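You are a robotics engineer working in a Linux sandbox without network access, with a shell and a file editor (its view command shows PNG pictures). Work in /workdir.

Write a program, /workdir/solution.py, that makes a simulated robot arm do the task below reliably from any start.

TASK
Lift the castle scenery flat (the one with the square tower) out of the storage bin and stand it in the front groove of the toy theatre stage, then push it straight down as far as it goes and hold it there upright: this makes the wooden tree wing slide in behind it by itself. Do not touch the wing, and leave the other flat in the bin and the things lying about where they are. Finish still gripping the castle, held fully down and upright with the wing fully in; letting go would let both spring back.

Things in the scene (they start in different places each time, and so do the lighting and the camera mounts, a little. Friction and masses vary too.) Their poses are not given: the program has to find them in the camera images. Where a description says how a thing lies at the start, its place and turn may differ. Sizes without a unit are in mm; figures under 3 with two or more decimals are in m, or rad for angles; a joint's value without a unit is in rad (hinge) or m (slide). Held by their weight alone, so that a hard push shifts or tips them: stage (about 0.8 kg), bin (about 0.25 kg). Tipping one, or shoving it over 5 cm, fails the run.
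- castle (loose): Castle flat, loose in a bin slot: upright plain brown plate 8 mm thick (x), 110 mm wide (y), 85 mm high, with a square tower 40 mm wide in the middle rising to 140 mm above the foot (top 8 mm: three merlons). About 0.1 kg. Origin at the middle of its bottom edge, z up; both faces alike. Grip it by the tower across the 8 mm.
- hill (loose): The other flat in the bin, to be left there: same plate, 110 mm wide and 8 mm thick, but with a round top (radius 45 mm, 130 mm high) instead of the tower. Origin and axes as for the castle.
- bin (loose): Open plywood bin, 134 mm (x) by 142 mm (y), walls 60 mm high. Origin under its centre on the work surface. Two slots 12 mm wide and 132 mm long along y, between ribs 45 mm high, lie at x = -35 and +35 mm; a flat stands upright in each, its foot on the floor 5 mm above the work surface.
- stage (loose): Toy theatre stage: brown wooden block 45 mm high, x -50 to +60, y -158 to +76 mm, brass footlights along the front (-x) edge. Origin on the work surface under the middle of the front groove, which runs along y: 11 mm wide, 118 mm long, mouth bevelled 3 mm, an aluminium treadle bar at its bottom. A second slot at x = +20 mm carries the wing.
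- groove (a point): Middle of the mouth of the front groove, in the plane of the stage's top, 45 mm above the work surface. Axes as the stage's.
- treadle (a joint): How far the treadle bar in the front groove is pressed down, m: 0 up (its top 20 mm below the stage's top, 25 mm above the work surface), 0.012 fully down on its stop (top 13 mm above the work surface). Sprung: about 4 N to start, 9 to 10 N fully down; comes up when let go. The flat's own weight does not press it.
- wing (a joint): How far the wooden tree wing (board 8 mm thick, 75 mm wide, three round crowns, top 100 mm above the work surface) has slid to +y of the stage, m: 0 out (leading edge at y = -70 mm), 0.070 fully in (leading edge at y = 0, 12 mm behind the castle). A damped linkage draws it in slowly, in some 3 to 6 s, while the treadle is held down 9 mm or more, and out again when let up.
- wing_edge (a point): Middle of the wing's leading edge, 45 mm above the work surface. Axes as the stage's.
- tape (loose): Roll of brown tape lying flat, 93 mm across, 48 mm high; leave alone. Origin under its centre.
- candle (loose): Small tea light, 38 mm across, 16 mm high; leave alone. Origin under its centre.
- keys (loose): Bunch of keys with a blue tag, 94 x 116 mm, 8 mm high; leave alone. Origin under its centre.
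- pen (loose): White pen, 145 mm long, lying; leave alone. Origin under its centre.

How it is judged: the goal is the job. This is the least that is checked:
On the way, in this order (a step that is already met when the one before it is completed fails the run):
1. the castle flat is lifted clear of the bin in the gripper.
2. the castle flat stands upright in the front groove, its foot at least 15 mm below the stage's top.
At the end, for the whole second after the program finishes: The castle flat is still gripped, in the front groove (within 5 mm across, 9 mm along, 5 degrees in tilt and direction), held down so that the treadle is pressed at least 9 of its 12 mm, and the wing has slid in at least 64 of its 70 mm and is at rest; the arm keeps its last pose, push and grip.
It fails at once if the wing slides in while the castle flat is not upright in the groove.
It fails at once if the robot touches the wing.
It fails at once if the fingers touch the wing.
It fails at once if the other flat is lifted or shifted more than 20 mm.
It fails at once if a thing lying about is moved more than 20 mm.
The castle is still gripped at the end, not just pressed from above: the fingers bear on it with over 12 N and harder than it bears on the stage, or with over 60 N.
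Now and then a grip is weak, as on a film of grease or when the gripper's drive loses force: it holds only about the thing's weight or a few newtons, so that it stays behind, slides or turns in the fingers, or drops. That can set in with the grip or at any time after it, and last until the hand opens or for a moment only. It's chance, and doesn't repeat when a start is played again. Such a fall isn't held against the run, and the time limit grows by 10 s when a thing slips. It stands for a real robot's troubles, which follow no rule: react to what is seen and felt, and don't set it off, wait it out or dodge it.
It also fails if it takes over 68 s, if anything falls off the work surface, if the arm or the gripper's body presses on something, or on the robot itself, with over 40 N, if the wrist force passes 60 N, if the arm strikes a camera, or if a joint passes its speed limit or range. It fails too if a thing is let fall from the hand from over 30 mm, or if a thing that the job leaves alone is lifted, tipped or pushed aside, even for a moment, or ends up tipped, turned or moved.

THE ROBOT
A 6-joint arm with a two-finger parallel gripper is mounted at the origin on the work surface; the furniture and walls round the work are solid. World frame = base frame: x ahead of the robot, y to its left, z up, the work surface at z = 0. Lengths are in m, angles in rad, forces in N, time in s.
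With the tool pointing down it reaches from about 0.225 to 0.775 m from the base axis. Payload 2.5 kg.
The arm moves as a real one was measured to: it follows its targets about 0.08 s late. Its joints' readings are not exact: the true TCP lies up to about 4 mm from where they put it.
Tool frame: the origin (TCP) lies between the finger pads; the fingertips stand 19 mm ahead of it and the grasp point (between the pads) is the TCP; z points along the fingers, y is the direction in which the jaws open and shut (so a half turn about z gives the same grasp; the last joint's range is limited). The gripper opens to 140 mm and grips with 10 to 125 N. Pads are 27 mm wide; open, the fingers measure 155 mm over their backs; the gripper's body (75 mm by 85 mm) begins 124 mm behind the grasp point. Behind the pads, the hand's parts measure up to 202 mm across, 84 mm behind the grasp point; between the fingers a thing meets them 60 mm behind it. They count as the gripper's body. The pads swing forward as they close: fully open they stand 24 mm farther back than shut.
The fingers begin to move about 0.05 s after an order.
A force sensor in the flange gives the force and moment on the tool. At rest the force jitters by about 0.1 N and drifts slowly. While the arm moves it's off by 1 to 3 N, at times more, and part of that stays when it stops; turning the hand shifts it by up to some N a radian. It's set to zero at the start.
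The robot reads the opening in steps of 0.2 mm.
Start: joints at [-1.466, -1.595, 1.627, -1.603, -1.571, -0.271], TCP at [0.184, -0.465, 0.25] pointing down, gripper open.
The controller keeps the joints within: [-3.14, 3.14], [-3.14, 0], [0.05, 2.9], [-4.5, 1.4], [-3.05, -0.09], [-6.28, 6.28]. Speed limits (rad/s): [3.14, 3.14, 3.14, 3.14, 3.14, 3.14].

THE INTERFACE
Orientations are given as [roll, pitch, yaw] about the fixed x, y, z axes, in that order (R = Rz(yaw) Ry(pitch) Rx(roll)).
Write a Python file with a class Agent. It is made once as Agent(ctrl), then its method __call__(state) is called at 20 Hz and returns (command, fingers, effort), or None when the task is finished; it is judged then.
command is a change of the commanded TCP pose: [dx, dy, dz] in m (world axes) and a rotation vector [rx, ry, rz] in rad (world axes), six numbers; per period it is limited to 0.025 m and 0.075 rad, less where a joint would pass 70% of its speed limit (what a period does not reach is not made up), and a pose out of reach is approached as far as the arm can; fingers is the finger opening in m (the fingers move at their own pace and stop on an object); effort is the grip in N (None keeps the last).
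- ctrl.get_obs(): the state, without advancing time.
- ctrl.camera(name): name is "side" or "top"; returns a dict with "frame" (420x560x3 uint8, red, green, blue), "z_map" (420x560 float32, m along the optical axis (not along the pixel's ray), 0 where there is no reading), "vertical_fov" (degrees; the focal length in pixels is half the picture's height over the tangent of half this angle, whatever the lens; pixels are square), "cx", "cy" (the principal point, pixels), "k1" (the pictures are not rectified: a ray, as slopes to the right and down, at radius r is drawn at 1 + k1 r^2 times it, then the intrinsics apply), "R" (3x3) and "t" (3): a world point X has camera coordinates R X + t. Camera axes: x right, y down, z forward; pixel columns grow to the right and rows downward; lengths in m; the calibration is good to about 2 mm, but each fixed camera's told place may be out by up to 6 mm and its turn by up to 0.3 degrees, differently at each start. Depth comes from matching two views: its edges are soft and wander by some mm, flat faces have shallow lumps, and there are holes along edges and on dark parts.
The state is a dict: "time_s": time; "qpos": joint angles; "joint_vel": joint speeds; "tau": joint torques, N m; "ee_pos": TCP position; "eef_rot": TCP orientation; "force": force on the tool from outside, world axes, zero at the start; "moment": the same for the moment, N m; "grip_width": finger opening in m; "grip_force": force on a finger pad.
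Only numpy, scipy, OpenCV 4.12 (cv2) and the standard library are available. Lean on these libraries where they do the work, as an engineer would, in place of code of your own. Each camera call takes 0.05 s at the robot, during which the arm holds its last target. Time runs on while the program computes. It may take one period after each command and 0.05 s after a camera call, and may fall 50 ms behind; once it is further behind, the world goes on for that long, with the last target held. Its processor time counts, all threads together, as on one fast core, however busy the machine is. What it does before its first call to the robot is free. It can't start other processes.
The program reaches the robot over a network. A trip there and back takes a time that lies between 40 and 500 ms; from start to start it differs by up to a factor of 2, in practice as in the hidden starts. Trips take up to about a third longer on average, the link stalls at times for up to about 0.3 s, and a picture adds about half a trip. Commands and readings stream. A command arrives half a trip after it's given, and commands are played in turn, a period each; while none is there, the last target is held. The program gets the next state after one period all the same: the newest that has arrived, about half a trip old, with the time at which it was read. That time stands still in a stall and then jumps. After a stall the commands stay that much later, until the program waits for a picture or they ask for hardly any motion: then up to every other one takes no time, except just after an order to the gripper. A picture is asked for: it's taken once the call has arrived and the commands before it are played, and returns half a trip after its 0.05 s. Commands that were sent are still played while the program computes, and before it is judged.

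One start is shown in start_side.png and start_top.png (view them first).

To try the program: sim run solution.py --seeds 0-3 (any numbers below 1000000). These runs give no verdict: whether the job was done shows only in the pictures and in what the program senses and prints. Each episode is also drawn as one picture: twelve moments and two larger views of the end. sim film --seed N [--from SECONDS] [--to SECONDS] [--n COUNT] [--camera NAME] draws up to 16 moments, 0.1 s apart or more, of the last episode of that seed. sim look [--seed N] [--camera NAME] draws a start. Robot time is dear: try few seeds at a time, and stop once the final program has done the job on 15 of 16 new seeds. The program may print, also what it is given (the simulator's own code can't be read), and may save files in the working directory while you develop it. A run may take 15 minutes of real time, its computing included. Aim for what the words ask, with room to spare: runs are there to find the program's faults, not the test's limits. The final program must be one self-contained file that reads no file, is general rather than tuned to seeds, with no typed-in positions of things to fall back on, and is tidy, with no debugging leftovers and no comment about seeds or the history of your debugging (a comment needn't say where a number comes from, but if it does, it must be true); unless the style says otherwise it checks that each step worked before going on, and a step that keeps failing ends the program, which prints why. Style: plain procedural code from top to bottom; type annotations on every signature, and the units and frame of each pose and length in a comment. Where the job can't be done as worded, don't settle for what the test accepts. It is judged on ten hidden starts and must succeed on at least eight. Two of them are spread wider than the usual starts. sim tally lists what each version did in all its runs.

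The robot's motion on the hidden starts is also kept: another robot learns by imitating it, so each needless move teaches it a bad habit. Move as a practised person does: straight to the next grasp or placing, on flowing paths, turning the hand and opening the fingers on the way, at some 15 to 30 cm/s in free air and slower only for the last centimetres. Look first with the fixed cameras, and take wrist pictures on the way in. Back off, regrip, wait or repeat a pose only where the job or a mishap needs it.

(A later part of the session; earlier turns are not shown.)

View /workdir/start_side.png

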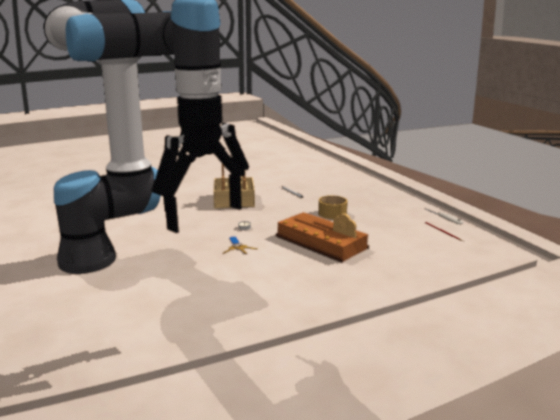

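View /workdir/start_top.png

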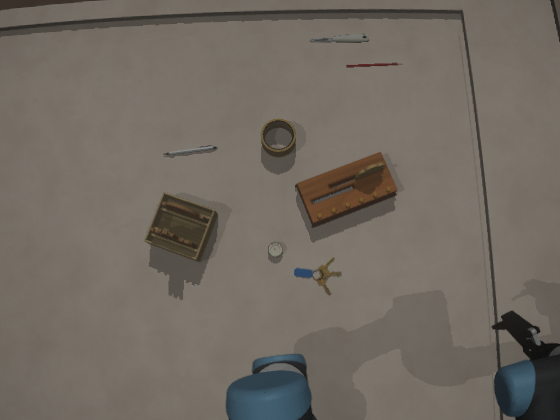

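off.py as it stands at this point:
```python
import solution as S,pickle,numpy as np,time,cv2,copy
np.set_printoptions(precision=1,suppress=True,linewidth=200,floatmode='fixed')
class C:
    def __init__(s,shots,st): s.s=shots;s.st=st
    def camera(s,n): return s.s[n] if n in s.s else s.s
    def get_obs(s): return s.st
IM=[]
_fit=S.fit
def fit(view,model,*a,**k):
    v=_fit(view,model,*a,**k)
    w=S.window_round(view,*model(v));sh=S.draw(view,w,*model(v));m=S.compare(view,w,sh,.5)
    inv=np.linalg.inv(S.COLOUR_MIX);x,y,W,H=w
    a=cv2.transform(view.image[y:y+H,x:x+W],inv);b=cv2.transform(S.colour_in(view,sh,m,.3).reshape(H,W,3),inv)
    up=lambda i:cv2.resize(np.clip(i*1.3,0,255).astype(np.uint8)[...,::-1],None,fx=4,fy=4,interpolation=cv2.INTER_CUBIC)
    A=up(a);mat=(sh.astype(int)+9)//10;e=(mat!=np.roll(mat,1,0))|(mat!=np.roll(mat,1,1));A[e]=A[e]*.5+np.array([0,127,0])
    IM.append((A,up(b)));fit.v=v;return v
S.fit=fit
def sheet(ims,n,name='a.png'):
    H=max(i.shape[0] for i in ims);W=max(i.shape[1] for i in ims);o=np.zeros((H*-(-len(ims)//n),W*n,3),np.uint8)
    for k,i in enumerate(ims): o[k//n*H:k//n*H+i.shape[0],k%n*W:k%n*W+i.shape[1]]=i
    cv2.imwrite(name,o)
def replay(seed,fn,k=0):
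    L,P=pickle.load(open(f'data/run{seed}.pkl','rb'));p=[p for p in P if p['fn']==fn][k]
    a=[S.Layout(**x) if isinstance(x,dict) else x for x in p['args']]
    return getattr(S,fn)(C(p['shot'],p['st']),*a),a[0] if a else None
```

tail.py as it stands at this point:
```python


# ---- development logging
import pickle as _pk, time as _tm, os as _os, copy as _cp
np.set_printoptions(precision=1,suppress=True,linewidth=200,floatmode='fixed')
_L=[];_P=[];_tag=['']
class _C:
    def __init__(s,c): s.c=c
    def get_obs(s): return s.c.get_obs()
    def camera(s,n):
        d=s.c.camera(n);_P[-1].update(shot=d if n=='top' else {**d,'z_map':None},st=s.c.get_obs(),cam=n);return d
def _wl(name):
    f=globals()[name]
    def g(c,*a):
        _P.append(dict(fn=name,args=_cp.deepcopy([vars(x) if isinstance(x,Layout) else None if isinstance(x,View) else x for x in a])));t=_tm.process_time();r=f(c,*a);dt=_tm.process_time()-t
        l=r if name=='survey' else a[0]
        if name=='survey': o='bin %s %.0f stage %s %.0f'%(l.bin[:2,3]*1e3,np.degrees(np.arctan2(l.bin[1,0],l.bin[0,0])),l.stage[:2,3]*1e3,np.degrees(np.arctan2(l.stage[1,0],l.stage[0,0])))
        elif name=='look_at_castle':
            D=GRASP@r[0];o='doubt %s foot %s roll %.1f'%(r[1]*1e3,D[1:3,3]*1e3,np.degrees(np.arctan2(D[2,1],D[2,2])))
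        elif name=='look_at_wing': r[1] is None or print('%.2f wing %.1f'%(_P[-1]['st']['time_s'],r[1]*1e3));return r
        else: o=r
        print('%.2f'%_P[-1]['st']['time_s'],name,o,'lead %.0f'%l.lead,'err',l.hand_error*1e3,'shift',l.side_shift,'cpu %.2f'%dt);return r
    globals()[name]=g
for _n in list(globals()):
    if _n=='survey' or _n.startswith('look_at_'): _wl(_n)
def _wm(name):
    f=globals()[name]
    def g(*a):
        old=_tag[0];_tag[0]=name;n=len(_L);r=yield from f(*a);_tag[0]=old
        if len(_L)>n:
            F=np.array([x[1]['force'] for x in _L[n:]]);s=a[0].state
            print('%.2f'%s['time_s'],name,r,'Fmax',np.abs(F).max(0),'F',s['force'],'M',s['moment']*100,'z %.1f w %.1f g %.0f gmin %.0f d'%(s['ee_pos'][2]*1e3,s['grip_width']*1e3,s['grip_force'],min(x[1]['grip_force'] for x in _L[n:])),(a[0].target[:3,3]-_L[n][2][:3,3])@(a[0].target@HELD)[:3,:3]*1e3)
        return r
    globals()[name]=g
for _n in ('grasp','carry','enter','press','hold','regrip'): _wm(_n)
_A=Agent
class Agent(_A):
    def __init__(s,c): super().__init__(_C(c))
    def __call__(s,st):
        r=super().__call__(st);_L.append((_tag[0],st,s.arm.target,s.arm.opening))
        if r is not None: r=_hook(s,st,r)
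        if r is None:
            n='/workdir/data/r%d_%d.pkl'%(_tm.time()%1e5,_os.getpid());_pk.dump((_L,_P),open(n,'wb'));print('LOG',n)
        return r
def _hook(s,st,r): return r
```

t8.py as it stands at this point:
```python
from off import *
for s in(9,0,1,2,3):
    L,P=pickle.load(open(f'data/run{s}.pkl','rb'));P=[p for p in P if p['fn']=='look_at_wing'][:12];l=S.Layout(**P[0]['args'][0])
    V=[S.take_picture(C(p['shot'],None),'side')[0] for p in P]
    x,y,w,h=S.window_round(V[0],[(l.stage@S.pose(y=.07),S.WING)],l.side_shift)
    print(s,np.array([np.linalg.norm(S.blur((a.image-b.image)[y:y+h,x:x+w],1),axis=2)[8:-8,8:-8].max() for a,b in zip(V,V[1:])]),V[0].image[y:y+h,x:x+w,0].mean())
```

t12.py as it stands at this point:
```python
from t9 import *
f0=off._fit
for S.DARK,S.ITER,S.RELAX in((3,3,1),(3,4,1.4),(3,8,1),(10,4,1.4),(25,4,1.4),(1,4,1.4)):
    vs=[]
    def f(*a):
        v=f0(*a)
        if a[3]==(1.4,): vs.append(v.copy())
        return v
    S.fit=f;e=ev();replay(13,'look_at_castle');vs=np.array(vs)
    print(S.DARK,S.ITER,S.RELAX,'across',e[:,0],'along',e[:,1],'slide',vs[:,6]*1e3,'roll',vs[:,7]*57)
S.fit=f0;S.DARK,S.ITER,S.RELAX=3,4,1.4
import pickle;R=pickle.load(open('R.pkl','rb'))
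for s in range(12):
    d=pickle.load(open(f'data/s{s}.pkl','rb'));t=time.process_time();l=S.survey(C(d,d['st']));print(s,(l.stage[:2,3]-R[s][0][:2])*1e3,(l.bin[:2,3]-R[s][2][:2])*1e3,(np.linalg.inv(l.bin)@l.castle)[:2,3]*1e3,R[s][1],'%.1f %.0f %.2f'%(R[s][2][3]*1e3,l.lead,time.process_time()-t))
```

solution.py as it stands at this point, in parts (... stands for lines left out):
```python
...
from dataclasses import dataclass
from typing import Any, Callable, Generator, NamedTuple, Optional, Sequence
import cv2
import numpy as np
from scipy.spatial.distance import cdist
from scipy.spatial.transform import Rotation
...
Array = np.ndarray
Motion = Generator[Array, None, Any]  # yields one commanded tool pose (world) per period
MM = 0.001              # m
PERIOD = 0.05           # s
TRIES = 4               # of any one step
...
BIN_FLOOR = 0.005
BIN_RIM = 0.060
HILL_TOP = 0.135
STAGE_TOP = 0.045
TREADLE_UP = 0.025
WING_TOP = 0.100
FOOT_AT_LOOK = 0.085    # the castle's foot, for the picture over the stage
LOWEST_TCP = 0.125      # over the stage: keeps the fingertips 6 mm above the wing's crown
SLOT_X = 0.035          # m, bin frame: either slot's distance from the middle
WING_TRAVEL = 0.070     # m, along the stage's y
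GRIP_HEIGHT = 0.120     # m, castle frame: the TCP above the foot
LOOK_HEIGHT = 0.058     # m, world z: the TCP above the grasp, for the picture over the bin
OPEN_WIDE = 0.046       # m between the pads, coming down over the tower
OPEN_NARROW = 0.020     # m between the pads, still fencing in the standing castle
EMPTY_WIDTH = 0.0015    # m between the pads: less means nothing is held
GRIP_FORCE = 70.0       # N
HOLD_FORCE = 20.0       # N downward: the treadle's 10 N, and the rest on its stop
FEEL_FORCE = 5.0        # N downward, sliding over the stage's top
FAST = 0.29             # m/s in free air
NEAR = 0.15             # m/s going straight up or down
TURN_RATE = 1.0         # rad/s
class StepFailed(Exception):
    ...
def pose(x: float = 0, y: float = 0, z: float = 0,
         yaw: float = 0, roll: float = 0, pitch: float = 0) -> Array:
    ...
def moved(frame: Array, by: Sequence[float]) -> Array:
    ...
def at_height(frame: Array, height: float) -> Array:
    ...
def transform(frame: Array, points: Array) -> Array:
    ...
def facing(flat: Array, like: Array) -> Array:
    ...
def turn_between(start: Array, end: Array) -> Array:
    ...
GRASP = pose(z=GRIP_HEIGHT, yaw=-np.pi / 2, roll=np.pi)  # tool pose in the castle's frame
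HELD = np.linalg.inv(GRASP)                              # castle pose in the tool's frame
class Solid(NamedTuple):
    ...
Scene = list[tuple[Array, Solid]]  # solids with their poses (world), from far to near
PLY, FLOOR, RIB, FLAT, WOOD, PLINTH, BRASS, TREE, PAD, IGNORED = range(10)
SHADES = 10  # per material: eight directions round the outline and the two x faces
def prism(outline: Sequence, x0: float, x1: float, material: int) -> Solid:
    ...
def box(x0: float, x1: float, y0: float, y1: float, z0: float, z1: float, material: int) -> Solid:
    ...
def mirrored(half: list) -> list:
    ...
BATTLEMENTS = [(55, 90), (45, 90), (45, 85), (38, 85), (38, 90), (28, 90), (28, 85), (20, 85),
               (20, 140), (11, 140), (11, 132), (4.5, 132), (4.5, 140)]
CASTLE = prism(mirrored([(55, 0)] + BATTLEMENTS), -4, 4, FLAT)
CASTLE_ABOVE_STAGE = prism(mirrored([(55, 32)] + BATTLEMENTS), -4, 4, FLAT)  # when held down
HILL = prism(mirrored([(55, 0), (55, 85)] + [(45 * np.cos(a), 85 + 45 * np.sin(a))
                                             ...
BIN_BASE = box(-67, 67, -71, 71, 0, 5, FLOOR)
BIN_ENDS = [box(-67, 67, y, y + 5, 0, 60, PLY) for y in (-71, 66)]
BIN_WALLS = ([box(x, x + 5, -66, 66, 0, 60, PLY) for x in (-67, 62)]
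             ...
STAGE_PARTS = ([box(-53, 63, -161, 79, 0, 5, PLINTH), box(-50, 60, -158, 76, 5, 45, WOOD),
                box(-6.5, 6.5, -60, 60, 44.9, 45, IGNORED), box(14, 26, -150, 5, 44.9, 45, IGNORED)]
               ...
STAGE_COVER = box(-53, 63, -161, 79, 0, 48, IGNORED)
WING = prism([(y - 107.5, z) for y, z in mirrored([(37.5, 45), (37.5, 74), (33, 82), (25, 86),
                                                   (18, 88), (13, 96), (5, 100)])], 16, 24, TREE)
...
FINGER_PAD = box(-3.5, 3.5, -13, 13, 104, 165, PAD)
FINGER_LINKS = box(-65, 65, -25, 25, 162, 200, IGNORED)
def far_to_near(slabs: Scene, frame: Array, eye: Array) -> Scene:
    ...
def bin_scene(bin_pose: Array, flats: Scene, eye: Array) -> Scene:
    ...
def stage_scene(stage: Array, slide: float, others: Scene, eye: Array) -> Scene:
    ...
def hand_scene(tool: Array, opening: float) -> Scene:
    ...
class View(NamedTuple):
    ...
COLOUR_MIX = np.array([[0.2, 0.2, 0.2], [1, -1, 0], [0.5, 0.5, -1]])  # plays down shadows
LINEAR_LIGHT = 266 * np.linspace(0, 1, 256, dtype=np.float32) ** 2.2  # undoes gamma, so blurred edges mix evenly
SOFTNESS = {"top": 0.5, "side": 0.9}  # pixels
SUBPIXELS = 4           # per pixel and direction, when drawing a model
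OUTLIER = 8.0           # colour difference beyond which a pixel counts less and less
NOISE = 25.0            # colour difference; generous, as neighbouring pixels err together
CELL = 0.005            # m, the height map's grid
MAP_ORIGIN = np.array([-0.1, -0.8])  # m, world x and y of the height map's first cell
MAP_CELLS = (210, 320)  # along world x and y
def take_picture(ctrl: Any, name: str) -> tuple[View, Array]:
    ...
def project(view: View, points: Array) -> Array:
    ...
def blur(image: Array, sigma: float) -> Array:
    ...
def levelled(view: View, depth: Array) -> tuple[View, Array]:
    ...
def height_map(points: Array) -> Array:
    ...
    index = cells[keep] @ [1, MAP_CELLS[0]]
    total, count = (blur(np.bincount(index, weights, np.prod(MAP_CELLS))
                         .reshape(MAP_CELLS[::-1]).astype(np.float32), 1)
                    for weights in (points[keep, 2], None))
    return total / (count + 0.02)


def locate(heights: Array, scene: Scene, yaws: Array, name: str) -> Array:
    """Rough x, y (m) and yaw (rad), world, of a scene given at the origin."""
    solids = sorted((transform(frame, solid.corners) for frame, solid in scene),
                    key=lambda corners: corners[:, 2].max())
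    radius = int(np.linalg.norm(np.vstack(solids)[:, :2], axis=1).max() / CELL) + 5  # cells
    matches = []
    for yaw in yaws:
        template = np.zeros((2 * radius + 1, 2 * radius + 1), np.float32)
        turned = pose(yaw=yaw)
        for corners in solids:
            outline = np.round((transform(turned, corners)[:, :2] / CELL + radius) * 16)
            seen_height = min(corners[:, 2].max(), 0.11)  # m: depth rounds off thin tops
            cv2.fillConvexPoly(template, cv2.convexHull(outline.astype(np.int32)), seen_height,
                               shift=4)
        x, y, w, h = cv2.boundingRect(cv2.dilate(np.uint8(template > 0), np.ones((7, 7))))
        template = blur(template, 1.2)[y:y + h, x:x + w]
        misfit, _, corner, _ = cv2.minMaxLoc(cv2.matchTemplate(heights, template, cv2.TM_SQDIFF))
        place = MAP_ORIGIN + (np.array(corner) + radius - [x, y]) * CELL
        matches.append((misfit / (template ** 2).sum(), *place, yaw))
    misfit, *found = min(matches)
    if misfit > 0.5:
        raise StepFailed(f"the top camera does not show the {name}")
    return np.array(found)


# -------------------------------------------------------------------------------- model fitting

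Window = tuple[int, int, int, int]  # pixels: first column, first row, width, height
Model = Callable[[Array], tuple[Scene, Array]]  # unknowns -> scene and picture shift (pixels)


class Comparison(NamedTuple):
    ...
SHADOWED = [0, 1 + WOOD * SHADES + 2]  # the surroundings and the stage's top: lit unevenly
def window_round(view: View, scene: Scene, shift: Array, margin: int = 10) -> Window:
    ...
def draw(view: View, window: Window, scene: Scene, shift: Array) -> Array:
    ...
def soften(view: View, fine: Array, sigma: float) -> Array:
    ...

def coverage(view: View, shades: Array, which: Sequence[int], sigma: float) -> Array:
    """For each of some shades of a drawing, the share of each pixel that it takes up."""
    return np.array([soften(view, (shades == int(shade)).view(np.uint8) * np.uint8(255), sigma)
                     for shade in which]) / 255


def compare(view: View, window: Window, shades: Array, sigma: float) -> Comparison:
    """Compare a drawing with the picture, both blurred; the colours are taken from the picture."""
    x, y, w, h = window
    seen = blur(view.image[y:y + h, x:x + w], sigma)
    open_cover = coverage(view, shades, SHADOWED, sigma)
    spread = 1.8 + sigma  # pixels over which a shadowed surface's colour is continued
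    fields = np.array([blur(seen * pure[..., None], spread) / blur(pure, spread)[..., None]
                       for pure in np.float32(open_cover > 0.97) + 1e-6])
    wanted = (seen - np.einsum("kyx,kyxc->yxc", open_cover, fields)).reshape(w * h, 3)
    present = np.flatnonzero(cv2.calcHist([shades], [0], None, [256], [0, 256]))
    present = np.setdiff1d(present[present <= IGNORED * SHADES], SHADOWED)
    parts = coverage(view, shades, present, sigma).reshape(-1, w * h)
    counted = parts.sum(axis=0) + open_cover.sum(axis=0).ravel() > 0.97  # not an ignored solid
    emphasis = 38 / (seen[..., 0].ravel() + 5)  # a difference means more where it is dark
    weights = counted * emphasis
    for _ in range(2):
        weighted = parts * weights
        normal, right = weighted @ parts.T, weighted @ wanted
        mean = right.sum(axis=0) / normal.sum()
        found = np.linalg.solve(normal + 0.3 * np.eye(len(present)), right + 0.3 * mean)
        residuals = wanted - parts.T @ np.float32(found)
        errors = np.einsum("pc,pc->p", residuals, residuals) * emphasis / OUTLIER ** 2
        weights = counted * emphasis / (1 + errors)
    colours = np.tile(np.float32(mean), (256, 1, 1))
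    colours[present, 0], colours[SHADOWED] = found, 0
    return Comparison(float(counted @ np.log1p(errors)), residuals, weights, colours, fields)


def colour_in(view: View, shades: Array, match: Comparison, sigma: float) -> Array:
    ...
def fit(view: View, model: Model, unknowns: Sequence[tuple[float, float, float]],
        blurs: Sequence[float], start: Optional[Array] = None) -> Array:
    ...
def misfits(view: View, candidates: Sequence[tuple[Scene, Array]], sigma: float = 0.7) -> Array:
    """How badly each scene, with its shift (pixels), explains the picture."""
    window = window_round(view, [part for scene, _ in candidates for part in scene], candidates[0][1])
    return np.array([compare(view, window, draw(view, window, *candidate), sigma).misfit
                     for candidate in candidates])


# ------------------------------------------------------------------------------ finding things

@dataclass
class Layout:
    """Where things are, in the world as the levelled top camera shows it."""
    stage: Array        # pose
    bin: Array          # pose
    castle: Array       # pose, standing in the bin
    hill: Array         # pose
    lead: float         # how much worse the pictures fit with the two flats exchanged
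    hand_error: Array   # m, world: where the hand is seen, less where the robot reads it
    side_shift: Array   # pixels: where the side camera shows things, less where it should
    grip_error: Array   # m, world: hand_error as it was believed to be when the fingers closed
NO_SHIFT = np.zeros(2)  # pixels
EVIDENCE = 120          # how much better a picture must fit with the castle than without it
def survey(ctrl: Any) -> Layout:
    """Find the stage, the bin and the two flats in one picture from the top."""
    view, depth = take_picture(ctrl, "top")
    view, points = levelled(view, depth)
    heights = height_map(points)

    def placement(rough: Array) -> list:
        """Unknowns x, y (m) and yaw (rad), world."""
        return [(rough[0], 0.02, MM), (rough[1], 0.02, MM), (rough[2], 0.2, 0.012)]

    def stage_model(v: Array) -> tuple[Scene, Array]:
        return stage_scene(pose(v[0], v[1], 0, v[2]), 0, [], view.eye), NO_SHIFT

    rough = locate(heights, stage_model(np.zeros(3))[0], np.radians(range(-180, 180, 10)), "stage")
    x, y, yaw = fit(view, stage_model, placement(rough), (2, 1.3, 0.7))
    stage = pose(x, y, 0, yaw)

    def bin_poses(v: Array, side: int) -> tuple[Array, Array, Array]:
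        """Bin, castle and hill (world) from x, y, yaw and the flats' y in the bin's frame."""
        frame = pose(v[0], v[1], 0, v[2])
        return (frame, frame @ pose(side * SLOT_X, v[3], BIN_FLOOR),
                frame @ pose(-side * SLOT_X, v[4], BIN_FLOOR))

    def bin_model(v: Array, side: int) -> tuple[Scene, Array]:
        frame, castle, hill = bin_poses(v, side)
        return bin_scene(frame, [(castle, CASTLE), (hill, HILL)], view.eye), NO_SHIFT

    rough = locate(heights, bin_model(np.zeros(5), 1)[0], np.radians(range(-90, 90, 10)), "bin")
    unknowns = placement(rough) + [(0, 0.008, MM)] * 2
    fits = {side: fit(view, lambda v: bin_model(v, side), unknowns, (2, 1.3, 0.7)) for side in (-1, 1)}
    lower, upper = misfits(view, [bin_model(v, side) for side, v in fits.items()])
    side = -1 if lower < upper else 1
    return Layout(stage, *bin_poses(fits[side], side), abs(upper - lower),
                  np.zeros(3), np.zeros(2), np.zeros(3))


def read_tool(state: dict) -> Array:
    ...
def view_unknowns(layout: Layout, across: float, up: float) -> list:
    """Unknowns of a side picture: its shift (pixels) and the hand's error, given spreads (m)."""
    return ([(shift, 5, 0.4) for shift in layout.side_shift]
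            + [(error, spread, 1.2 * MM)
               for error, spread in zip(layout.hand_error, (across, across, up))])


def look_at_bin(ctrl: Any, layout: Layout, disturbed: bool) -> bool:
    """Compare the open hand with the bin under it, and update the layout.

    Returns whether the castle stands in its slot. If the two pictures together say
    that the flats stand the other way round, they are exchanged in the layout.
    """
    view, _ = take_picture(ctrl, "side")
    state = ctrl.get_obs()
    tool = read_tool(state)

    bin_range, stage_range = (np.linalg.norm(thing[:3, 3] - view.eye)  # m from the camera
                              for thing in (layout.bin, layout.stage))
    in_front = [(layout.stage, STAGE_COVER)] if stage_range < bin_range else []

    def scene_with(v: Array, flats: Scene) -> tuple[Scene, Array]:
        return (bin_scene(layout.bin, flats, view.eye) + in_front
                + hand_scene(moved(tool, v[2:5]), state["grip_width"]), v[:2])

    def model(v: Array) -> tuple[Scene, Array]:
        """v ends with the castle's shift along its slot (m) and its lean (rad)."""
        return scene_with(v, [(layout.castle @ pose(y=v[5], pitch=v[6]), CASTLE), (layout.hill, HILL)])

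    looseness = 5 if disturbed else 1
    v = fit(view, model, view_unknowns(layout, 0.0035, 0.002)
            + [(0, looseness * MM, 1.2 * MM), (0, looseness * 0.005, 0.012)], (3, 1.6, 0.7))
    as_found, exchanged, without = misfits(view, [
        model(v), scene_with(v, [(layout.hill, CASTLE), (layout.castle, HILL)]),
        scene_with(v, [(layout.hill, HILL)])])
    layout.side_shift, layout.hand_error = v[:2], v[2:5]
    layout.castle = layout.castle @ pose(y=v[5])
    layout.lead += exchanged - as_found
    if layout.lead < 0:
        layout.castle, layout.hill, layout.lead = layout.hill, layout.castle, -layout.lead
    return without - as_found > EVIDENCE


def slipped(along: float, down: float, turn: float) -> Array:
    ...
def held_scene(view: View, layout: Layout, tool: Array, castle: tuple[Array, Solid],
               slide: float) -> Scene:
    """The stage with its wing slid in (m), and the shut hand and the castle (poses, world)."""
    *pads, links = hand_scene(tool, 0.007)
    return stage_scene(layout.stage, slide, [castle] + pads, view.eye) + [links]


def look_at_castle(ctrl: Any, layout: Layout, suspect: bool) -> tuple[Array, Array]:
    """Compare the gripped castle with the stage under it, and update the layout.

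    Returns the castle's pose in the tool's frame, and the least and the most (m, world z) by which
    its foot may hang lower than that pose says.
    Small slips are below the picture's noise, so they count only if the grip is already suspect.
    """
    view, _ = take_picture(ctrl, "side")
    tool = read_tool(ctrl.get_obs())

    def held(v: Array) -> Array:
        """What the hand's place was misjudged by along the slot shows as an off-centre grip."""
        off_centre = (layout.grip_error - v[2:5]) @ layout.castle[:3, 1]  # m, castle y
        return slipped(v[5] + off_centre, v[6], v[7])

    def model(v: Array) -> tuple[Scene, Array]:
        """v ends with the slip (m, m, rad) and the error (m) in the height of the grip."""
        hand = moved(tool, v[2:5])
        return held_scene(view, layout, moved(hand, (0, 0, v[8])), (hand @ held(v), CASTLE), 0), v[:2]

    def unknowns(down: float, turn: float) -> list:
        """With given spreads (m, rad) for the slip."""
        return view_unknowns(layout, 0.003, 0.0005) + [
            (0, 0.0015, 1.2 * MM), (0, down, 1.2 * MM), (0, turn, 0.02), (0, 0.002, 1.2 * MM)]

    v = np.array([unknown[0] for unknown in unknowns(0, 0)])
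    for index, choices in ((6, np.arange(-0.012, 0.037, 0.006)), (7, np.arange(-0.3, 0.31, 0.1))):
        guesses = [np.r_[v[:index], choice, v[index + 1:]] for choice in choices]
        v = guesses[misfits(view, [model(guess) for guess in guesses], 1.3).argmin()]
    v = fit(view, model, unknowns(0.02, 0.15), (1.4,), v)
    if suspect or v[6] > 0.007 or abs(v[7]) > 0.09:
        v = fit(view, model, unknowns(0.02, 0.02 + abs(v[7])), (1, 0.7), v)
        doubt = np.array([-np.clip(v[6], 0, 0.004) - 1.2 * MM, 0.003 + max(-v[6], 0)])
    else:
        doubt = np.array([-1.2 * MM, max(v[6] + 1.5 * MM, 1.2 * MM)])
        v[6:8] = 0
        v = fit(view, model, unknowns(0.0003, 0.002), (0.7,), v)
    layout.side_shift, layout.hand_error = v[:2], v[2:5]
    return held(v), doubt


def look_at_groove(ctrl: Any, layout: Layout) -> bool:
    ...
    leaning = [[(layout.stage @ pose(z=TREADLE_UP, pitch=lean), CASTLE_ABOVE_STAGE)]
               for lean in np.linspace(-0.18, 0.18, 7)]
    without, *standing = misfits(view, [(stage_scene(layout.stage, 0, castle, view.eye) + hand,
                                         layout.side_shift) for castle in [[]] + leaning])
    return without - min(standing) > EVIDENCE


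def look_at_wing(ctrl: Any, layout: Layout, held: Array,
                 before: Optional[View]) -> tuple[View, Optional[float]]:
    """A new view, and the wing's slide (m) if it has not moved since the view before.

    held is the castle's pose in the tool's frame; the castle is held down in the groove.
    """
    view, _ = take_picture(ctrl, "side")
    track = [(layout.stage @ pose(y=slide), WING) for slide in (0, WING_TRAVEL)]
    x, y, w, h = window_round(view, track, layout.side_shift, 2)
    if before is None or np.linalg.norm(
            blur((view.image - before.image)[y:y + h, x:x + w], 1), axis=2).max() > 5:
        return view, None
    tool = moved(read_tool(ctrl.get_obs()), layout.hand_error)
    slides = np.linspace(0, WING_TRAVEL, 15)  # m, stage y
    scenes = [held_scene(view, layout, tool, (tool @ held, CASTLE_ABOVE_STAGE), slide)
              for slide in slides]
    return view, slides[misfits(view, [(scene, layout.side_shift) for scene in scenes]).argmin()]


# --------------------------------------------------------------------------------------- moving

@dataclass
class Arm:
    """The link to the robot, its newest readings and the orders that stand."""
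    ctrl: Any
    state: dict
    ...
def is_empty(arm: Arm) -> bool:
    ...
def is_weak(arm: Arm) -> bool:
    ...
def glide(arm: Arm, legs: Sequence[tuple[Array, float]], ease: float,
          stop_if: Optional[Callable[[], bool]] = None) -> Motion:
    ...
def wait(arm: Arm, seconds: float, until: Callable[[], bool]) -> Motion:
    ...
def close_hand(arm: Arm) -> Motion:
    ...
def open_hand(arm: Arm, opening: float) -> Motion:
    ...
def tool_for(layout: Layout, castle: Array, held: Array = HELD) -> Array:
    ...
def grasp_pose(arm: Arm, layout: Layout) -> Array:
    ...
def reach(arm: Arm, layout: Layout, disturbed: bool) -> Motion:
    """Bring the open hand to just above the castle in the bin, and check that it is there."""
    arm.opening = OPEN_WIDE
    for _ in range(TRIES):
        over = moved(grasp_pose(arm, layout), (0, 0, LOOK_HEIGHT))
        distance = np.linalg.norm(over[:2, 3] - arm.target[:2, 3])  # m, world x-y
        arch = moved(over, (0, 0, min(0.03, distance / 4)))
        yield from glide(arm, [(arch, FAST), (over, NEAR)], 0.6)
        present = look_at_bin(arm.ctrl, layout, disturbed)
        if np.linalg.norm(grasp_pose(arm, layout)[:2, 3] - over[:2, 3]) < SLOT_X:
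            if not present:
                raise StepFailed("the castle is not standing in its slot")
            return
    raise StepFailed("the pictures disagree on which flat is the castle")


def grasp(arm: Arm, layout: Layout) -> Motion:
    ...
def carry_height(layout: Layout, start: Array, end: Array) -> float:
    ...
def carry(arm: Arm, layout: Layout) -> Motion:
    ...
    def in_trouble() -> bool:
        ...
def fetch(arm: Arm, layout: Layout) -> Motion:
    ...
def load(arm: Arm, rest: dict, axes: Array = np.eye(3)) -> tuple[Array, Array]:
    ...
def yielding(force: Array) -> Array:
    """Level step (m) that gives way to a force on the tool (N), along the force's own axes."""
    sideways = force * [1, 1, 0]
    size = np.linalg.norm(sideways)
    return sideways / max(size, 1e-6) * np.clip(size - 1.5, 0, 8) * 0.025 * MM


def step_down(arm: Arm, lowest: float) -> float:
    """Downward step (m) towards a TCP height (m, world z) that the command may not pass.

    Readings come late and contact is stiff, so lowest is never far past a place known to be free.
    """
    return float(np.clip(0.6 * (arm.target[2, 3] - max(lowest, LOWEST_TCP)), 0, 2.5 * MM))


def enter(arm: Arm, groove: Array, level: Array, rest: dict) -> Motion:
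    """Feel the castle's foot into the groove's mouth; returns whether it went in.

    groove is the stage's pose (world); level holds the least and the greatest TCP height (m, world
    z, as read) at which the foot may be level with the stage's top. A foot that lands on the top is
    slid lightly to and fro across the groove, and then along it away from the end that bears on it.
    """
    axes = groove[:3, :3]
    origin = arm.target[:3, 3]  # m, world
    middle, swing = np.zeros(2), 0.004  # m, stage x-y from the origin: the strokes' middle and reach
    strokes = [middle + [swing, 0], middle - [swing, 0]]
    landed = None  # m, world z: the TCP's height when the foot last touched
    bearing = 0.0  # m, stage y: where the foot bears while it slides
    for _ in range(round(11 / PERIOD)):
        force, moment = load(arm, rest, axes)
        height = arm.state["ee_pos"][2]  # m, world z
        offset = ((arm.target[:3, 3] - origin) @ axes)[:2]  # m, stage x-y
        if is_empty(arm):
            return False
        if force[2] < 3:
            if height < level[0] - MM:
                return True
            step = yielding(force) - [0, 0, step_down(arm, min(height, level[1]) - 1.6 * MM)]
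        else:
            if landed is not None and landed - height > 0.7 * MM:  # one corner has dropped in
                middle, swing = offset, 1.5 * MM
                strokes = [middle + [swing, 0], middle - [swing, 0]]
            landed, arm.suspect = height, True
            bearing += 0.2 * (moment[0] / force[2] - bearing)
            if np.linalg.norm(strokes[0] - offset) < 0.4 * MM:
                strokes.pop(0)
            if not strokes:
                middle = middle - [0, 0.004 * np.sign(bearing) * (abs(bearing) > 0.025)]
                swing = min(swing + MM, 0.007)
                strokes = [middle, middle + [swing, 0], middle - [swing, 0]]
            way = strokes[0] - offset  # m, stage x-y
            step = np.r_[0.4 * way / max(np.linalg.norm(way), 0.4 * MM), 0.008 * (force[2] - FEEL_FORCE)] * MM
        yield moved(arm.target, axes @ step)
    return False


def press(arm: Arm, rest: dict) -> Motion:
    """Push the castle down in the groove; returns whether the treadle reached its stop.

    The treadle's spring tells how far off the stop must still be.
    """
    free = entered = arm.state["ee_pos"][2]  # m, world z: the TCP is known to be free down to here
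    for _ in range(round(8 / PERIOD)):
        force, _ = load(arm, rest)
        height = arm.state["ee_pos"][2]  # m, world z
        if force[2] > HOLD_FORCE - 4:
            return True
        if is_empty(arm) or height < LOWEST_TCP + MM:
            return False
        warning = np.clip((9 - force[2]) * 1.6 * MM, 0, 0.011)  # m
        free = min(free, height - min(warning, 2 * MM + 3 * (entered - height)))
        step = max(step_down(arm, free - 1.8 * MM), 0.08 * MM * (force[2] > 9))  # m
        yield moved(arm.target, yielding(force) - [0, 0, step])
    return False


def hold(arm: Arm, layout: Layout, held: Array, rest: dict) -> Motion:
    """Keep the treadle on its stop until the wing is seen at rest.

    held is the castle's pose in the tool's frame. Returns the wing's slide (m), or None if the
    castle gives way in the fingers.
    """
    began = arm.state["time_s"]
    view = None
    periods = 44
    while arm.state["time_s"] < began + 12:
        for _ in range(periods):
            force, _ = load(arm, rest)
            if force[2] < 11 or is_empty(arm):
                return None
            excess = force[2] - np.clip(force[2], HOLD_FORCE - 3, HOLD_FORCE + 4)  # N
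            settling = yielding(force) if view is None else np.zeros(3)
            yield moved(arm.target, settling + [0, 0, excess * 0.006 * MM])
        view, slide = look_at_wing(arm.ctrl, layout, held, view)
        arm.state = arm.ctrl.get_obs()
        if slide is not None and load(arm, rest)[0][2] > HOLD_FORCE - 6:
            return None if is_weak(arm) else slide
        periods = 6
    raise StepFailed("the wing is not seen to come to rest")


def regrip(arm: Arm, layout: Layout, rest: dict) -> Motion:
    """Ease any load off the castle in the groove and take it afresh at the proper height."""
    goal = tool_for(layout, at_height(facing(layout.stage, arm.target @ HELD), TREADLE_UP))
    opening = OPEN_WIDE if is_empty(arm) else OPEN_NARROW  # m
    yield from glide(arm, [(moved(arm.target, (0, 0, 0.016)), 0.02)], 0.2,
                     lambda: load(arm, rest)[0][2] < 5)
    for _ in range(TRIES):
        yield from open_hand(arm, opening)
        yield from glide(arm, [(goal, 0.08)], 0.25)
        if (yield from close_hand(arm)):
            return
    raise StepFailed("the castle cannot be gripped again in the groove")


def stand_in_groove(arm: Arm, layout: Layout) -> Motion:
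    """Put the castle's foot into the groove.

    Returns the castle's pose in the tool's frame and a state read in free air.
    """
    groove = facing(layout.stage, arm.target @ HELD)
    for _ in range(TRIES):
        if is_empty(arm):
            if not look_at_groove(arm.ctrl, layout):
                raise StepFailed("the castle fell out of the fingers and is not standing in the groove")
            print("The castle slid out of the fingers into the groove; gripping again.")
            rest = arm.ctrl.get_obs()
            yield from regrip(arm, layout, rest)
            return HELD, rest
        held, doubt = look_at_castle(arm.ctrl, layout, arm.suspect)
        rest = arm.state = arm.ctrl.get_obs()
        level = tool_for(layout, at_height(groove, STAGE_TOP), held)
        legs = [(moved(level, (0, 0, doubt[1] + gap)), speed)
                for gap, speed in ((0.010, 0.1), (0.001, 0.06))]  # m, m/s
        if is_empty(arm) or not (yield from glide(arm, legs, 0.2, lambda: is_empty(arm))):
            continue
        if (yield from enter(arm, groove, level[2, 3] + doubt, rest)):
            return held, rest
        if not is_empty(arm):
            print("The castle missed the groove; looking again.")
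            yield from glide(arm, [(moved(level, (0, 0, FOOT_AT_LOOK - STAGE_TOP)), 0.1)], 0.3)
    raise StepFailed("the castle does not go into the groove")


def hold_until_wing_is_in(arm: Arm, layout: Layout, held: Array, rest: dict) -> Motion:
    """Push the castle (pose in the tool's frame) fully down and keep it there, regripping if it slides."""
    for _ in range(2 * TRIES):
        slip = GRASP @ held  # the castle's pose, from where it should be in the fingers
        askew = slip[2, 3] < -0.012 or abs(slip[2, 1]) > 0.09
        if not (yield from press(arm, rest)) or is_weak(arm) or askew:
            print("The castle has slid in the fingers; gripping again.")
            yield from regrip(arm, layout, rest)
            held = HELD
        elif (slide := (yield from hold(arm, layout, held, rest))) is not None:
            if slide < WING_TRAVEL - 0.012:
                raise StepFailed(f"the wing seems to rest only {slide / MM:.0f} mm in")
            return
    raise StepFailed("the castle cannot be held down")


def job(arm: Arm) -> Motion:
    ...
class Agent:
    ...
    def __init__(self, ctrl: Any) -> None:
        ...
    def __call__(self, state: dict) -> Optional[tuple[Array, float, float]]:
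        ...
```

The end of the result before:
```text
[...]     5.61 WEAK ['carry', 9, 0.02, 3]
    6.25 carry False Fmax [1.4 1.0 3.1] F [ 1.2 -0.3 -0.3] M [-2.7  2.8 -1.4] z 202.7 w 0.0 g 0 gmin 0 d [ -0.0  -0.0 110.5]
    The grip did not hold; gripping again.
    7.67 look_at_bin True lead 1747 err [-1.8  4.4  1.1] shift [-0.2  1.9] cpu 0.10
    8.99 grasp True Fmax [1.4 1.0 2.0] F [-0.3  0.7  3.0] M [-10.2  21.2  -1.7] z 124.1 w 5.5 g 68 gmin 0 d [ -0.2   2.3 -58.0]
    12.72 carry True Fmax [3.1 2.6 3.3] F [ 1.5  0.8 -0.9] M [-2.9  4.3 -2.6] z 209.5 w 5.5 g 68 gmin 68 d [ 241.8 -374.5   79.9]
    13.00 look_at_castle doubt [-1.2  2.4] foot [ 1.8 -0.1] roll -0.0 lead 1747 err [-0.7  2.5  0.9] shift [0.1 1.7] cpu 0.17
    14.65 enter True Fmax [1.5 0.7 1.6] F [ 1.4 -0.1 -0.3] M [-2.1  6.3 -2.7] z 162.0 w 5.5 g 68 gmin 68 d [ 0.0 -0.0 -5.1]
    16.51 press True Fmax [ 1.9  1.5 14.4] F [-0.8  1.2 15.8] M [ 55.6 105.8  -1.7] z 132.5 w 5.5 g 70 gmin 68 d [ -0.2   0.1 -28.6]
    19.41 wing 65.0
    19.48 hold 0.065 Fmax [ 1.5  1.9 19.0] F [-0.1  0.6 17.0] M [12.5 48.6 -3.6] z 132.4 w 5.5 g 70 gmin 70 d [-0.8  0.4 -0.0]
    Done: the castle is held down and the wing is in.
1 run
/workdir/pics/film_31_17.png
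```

```bash
cd /workdir; python3 - <<'E'
s=open('solution.py').read()
def rep(a,b):
    global s
    assert s.count(a)==1,a
    s=s.replace(a,b)
def between(a,b,new):
    global s
    i=s.index(a);j=s.index(b,i);s=s[:i]+new+s[j:]
rep("def step_down(",'''def give(arm: Arm) -> float:
    """How far (m) the TCP gives way upward per newton; this grows with the arm's reach."""
    return 0.13 * MM * float(np.linalg.norm(arm.target[:2, 3]))


def step_down(''')
rep("min(height, level[1]) - 1.6 * MM)","min(height, level[1]) - 21 * give(arm))")
rep("""            step = np.r_[0.4 * way / max(np.linalg.norm(way), 0.4 * MM), 0.008 * (force[2] - FEEL_FORCE)] * MM
""","""            step = np.r_[way * 0.4 * MM / max(np.linalg.norm(way), 0.4 * MM),
                         0.11 * give(arm) * (force[2] - FEEL_FORCE)]
""")
rep("step = max(step_down(arm, free - 1.8 * MM), 0.08 * MM * (force[2] > 9))  # m","step = max(step_down(arm, free - (HOLD_FORCE + 2) * give(arm)), 0.03 * MM * (force[2] > 9))  # m")
rep("excess * 0.006 * MM]","0.08 * give(arm) * excess]")
between("def look_at_wing(","# --------------------------------------------------------------------------------------- moving",'''def wing_has_moved(layout: Layout, before: View, after: View) -> bool:
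    """Whether two side pictures differ anywhere along the wing's track."""
    track = [(layout.stage @ pose(y=slide), WING) for slide in (0, WING_TRAVEL)]
    x, y, w, h = window_round(after, track, layout.side_shift, 2)
    first, second = (blur(view.image[y:y + h, x:x + w], 1) for view in (before, after))
    return bool((((first - second) ** 2).sum(axis=2) * emphasis(first)).max() > 3.5 ** 2)


def wing_slide(view: View, layout: Layout, tool: Array, held: Array) -> float:
    """How far (m) a side picture shows the wing slid in, behind the castle that is held down.

    tool is the tool's pose as read (world), and held the castle's pose in the tool's frame.
    """
    hand = moved(tool, layout.hand_error)
    slides = np.linspace(0, WING_TRAVEL, 15)  # m, stage y
    scenes = [held_scene(view, layout, hand, (hand @ held, CASTLE_ABOVE_STAGE), slide)
              for slide in slides]
    return slides[misfits(view, [(scene, layout.side_shift) for scene in scenes]).argmin()]


''')
rep("def compare(",'''def emphasis(image: Array) -> Array:
    """Per pixel, the weight of a squared colour difference: it means more where it is dark."""
    return 38 / (image[..., 0] + 5)


def compare(''')
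rep("    emphasis = 38 / (seen[..., 0].ravel() + 5)  # a difference means more where it is dark\n    weights = counted * emphasis\n","    scale = emphasis(seen).ravel()\n    weights = counted * scale\n")
rep("* emphasis / OUTLIER","* scale / OUTLIER");rep("counted * emphasis / (1","counted * scale / (1")
between("def hold(","def regrip(",'''def hold(arm: Arm, layout: Layout, held: Array, rest: dict) -> Motion:
    """Keep the treadle on its stop until the wing is seen at rest and fully in.

    held is the castle's pose in the tool's frame. Returns False if the grip gives way first.
    """
    deadline = arm.state["time_s"] + 12  # s
    still, since = None, 0.0  # the first picture of the wing in its present place, and its time (s)
    while arm.state["time_s"] < deadline:
        for _ in range(round((2.0 if still is None else 0.25) / PERIOD)):
            force, _ = load(arm, rest)
            if force[2] < 11 or is_empty(arm):
                return False
            excess = force[2] - np.clip(force[2], HOLD_FORCE - 3, HOLD_FORCE + 4)  # N
            settling = yielding(force) if still is None else np.zeros(3)  # m, world
            yield moved(arm.target, settling + [0, 0, 0.08 * give(arm) * excess])
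        view, _ = take_picture(arm.ctrl, "side")
        arm.state = arm.ctrl.get_obs()
        if still is None or wing_has_moved(layout, still, view):
            still, since = view, arm.state["time_s"]
        elif (arm.state["time_s"] > since + 0.8
              and wing_slide(view, layout, read_tool(arm.state), held) > WING_TRAVEL - 0.012):
            arm.state = arm.ctrl.get_obs()
            return load(arm, rest)[0][2] > HOLD_FORCE - 6 and not is_weak(arm)
    raise StepFailed("the castle is held down, but the wing is not seen to rest fully in")


''')
between("        elif (slide := ","    raise StepFailed(\"the castle cannot be held","        elif (yield from hold(arm, layout, held, rest)):\n            return\n")
rep("""    stage = pose(x, y, 0, yaw)
""","""    stage = pose(x, y, 0, yaw)
    footprint = (transform(stage, STAGE_COVER.corners)[:, :2] - MAP_ORIGIN) / CELL  # cells
    cv2.fillConvexPoly(heights, cv2.convexHull(np.int32(footprint.round())), 0)
""")
open('solution.py','w').write(s)
t=open('tail.py').read()
t=t.replace("_A=Agent","""_wm0=wing_has_moved
def wing_has_moved(l,a,b):
    x,y,w,h=window_round(b,[(l.stage@pose(y=s),WING) for s in(0,.07)],l.side_shift,2);f,g=(blur(v.image[y:y+h,x:x+w],1) for v in(a,b))
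    _D.append(float(np.sqrt((((f-g)**2).sum(2)*emphasis(f)).max())));return _wm0(l,a,b)
_D=[];_ws0=wing_slide
def wing_slide(*a): r=_ws0(*a);print('   wing',round(r*1e3),np.array(_D));return r
_A=Agent""").replace("d=s.c.camera(n);_P[-1]","d=s.c.camera(n)\n        if 'shot' in _P[-1]: _P.append(dict(fn='wing'))\n        _P[-1]")
open('tail.py','w').write(t)
E
cat > t18.py <<'E'
from off import *
import off,re
S.fit=off._fit
src=open('solution.py').read()
mf=S.misfits;ev=[0]
def m(*a):
    r=mf(*a)
    if len(r)==3: ev[0]=(r[2]-r[0],r[1]-r[0])
    return r
S.misfits=m;rng=np.random.default_rng(0)
for s in(0,1,2,3,4,5,8,9,10,12,13,14,15,16,17):
    L,P=pickle.load(open(f'data/run{s}.pkl','rb'));p=[p for p in P if p['fn']=='look_at_bin'][0];a=p['args'][0];a.setdefault('grip_error',np.zeros(3))
    l=S.Layout(**a);S.look_at_bin(C(p['shot'],p['st']),l,False);e0=ev[0];bad=[]
    for k in range(4):
        an=k*1.57+.6;l2=S.Layout(**a);l2.side_shift=l.side_shift+7*np.array([np.cos(an),np.sin(an)]);l2.hand_error=l.hand_error+.007*np.array([np.sin(an),np.cos(an),0])*rng.choice([-1,1])
        S.look_at_bin(C(p['shot'],p['st']),l2,False);bad.append((l2.hand_error-l.hand_error)@p['shot']['R'][0]*1e3)
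    q=[p for p in P if p['fn']=='look_at_castle'][0];l3=S.Layout(**a);l3.side_shift=l.side_shift;S.look_at_bin(C(q['shot'],q['st']),l3,True);e1=ev[0]
    l4=S.Layout(**a);l4.castle,l4.hill=l4.hill,l4.castle;S.look_at_bin(C(p['shot'],p['st']),l4,False)
    W=[x for x in P if x['fn']=='look_at_wing'][:12];V=[S.take_picture(C(x['shot'],None),'side')[0] for x in W];d=[]
    for u,v in zip(V,V[1:]):
        x,y,w,h=S.window_round(u,[(l.stage@S.pose(y=k),S.WING) for k in(0,.07)],l.side_shift,2);f,g=(S.blur(t.image[y:y+h,x:x+w],1) for t in(u,v));d.append(np.sqrt((((f-g)**2).sum(2)*S.emphasis(f)).max()))
    print(s,'present',np.int32(e0),'absent',int(e1[0]),'swapped',int(ev[0][1]),'perturbed du',np.array(bad),'wing',np.array(d))
# coarse margins
exec(src[src.index("def locate"):src.index("# -------------------------------------------------------------------------------- model fitting")].replace("    misfit, *found = min(matches)","    misfit, *found = min(matches)\n    print(name,'%.2f next %.2f'%(misfit,min(m[0] for m in matches if np.cos((m[3]-found[2])*(2 if name=='bin' else 1))<.5)),end=' | ')"),S.__dict__)
for s in range(12): S.survey(C(pickle.load(open(f'data/s{s}.pkl','rb')),None));print()
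E
OPENBLAS_NUM_THREADS=1 python3 t18.py
```

```text
0 present [556 743] absent -1337 swapped -753 perturbed du [-0.1  0.6  0.2  0.1] wing [ 1.5  1.7  1.4  1.6  1.2  1.7  1.6  1.3  1.4 21.4  1.4]
1 present [648 529] absent -607 swapped -522 perturbed du [ 0.4 -1.8 -0.1  0.3] wing [2.7]
2 present [422 158] absent -523 swapped -174 perturbed du [ 0.2  0.1  0.1 -0.3] wing [9.6]
3 present [452 464] absent -843 swapped -404 perturbed du [-0.1  0.5  2.9 -0.4] wing [1.5]
4 present [508 371] absent -656 swapped -349 perturbed du [-0.4 -0.1  0.1 -0.1] wing [4.1]
5 present [321 164] absent -555 swapped -157 perturbed du [-0.7  0.2  0.3  1.7] wing []
8 present [262 162] absent -10 swapped -163 perturbed du [-0.1  0.0  0.2  0.2] wing [7.7 1.5]
9 present [536 785] absent -646 swapped -769 perturbed du [0.2 0.7 1.2 0.6] wing [84.6 76.2 56.9 47.0 36.8 32.4 22.1  9.4  1.4  1.2  1.3]
10 present [469 505] absent -508 swapped -486 perturbed du [ 0.9  1.6  0.3 -0.1] wing [3.9]
12 present [273 256] absent -319 swapped -243 perturbed du [ 1.1 -2.4 -0.8  0.4] wing [1.4]
13 present [400 395] absent -624 swapped -394 perturbed du [ 0.6 -4.1 -0.7  1.1] wing [3.6]
14 present [374 476] absent -701 swapped -440 perturbed du [-0.3  0.4  0.1 -0.5] wing [1.6]
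15 present [635 579] absent -720 swapped -576 perturbed du [0.3 1.2 0.5 0.6] wing [1.5]
16 present [741 824] absent -550 swapped -807 perturbed du [-0.0  0.7 -0.1 -0.1] wing [6.4]
17 present [771 795] absent -1097 swapped -763 perturbed du [ 0.9  0.6  0.7 -0.4] wing [2.1]
stage 0.04 next 0.07 | bin 0.18 next 0.71 | 
stage 0.05 next 0.09 | bin 0.09 next 0.62 | 
stage 0.04 next 0.08 | bin 0.08 next 0.51 | 
stage 0.05 next 0.08 | bin 0.11 next 0.58 | 
stage 0.04 next 0.09 | bin 0.10 next 0.58 | 
stage 0.03 next 0.08 | bin 0.12 next 0.52 | 
stage 0.04 next 0.08 | bin 0.14 next 0.58 | 
stage 0.03 next 0.08 | bin 0.11 next 0.58 | 
stage 0.04 next 0.07 | bin 0.10 next 0.52 | 
stage 0.04 next 0.08 | bin 0.25 next 0.61 | 
stage 0.04 next 0.08 | bin 0.19 next 0.65 | 
stage 0.04 next 0.08 | bin 0.11 next 0.50 |
```

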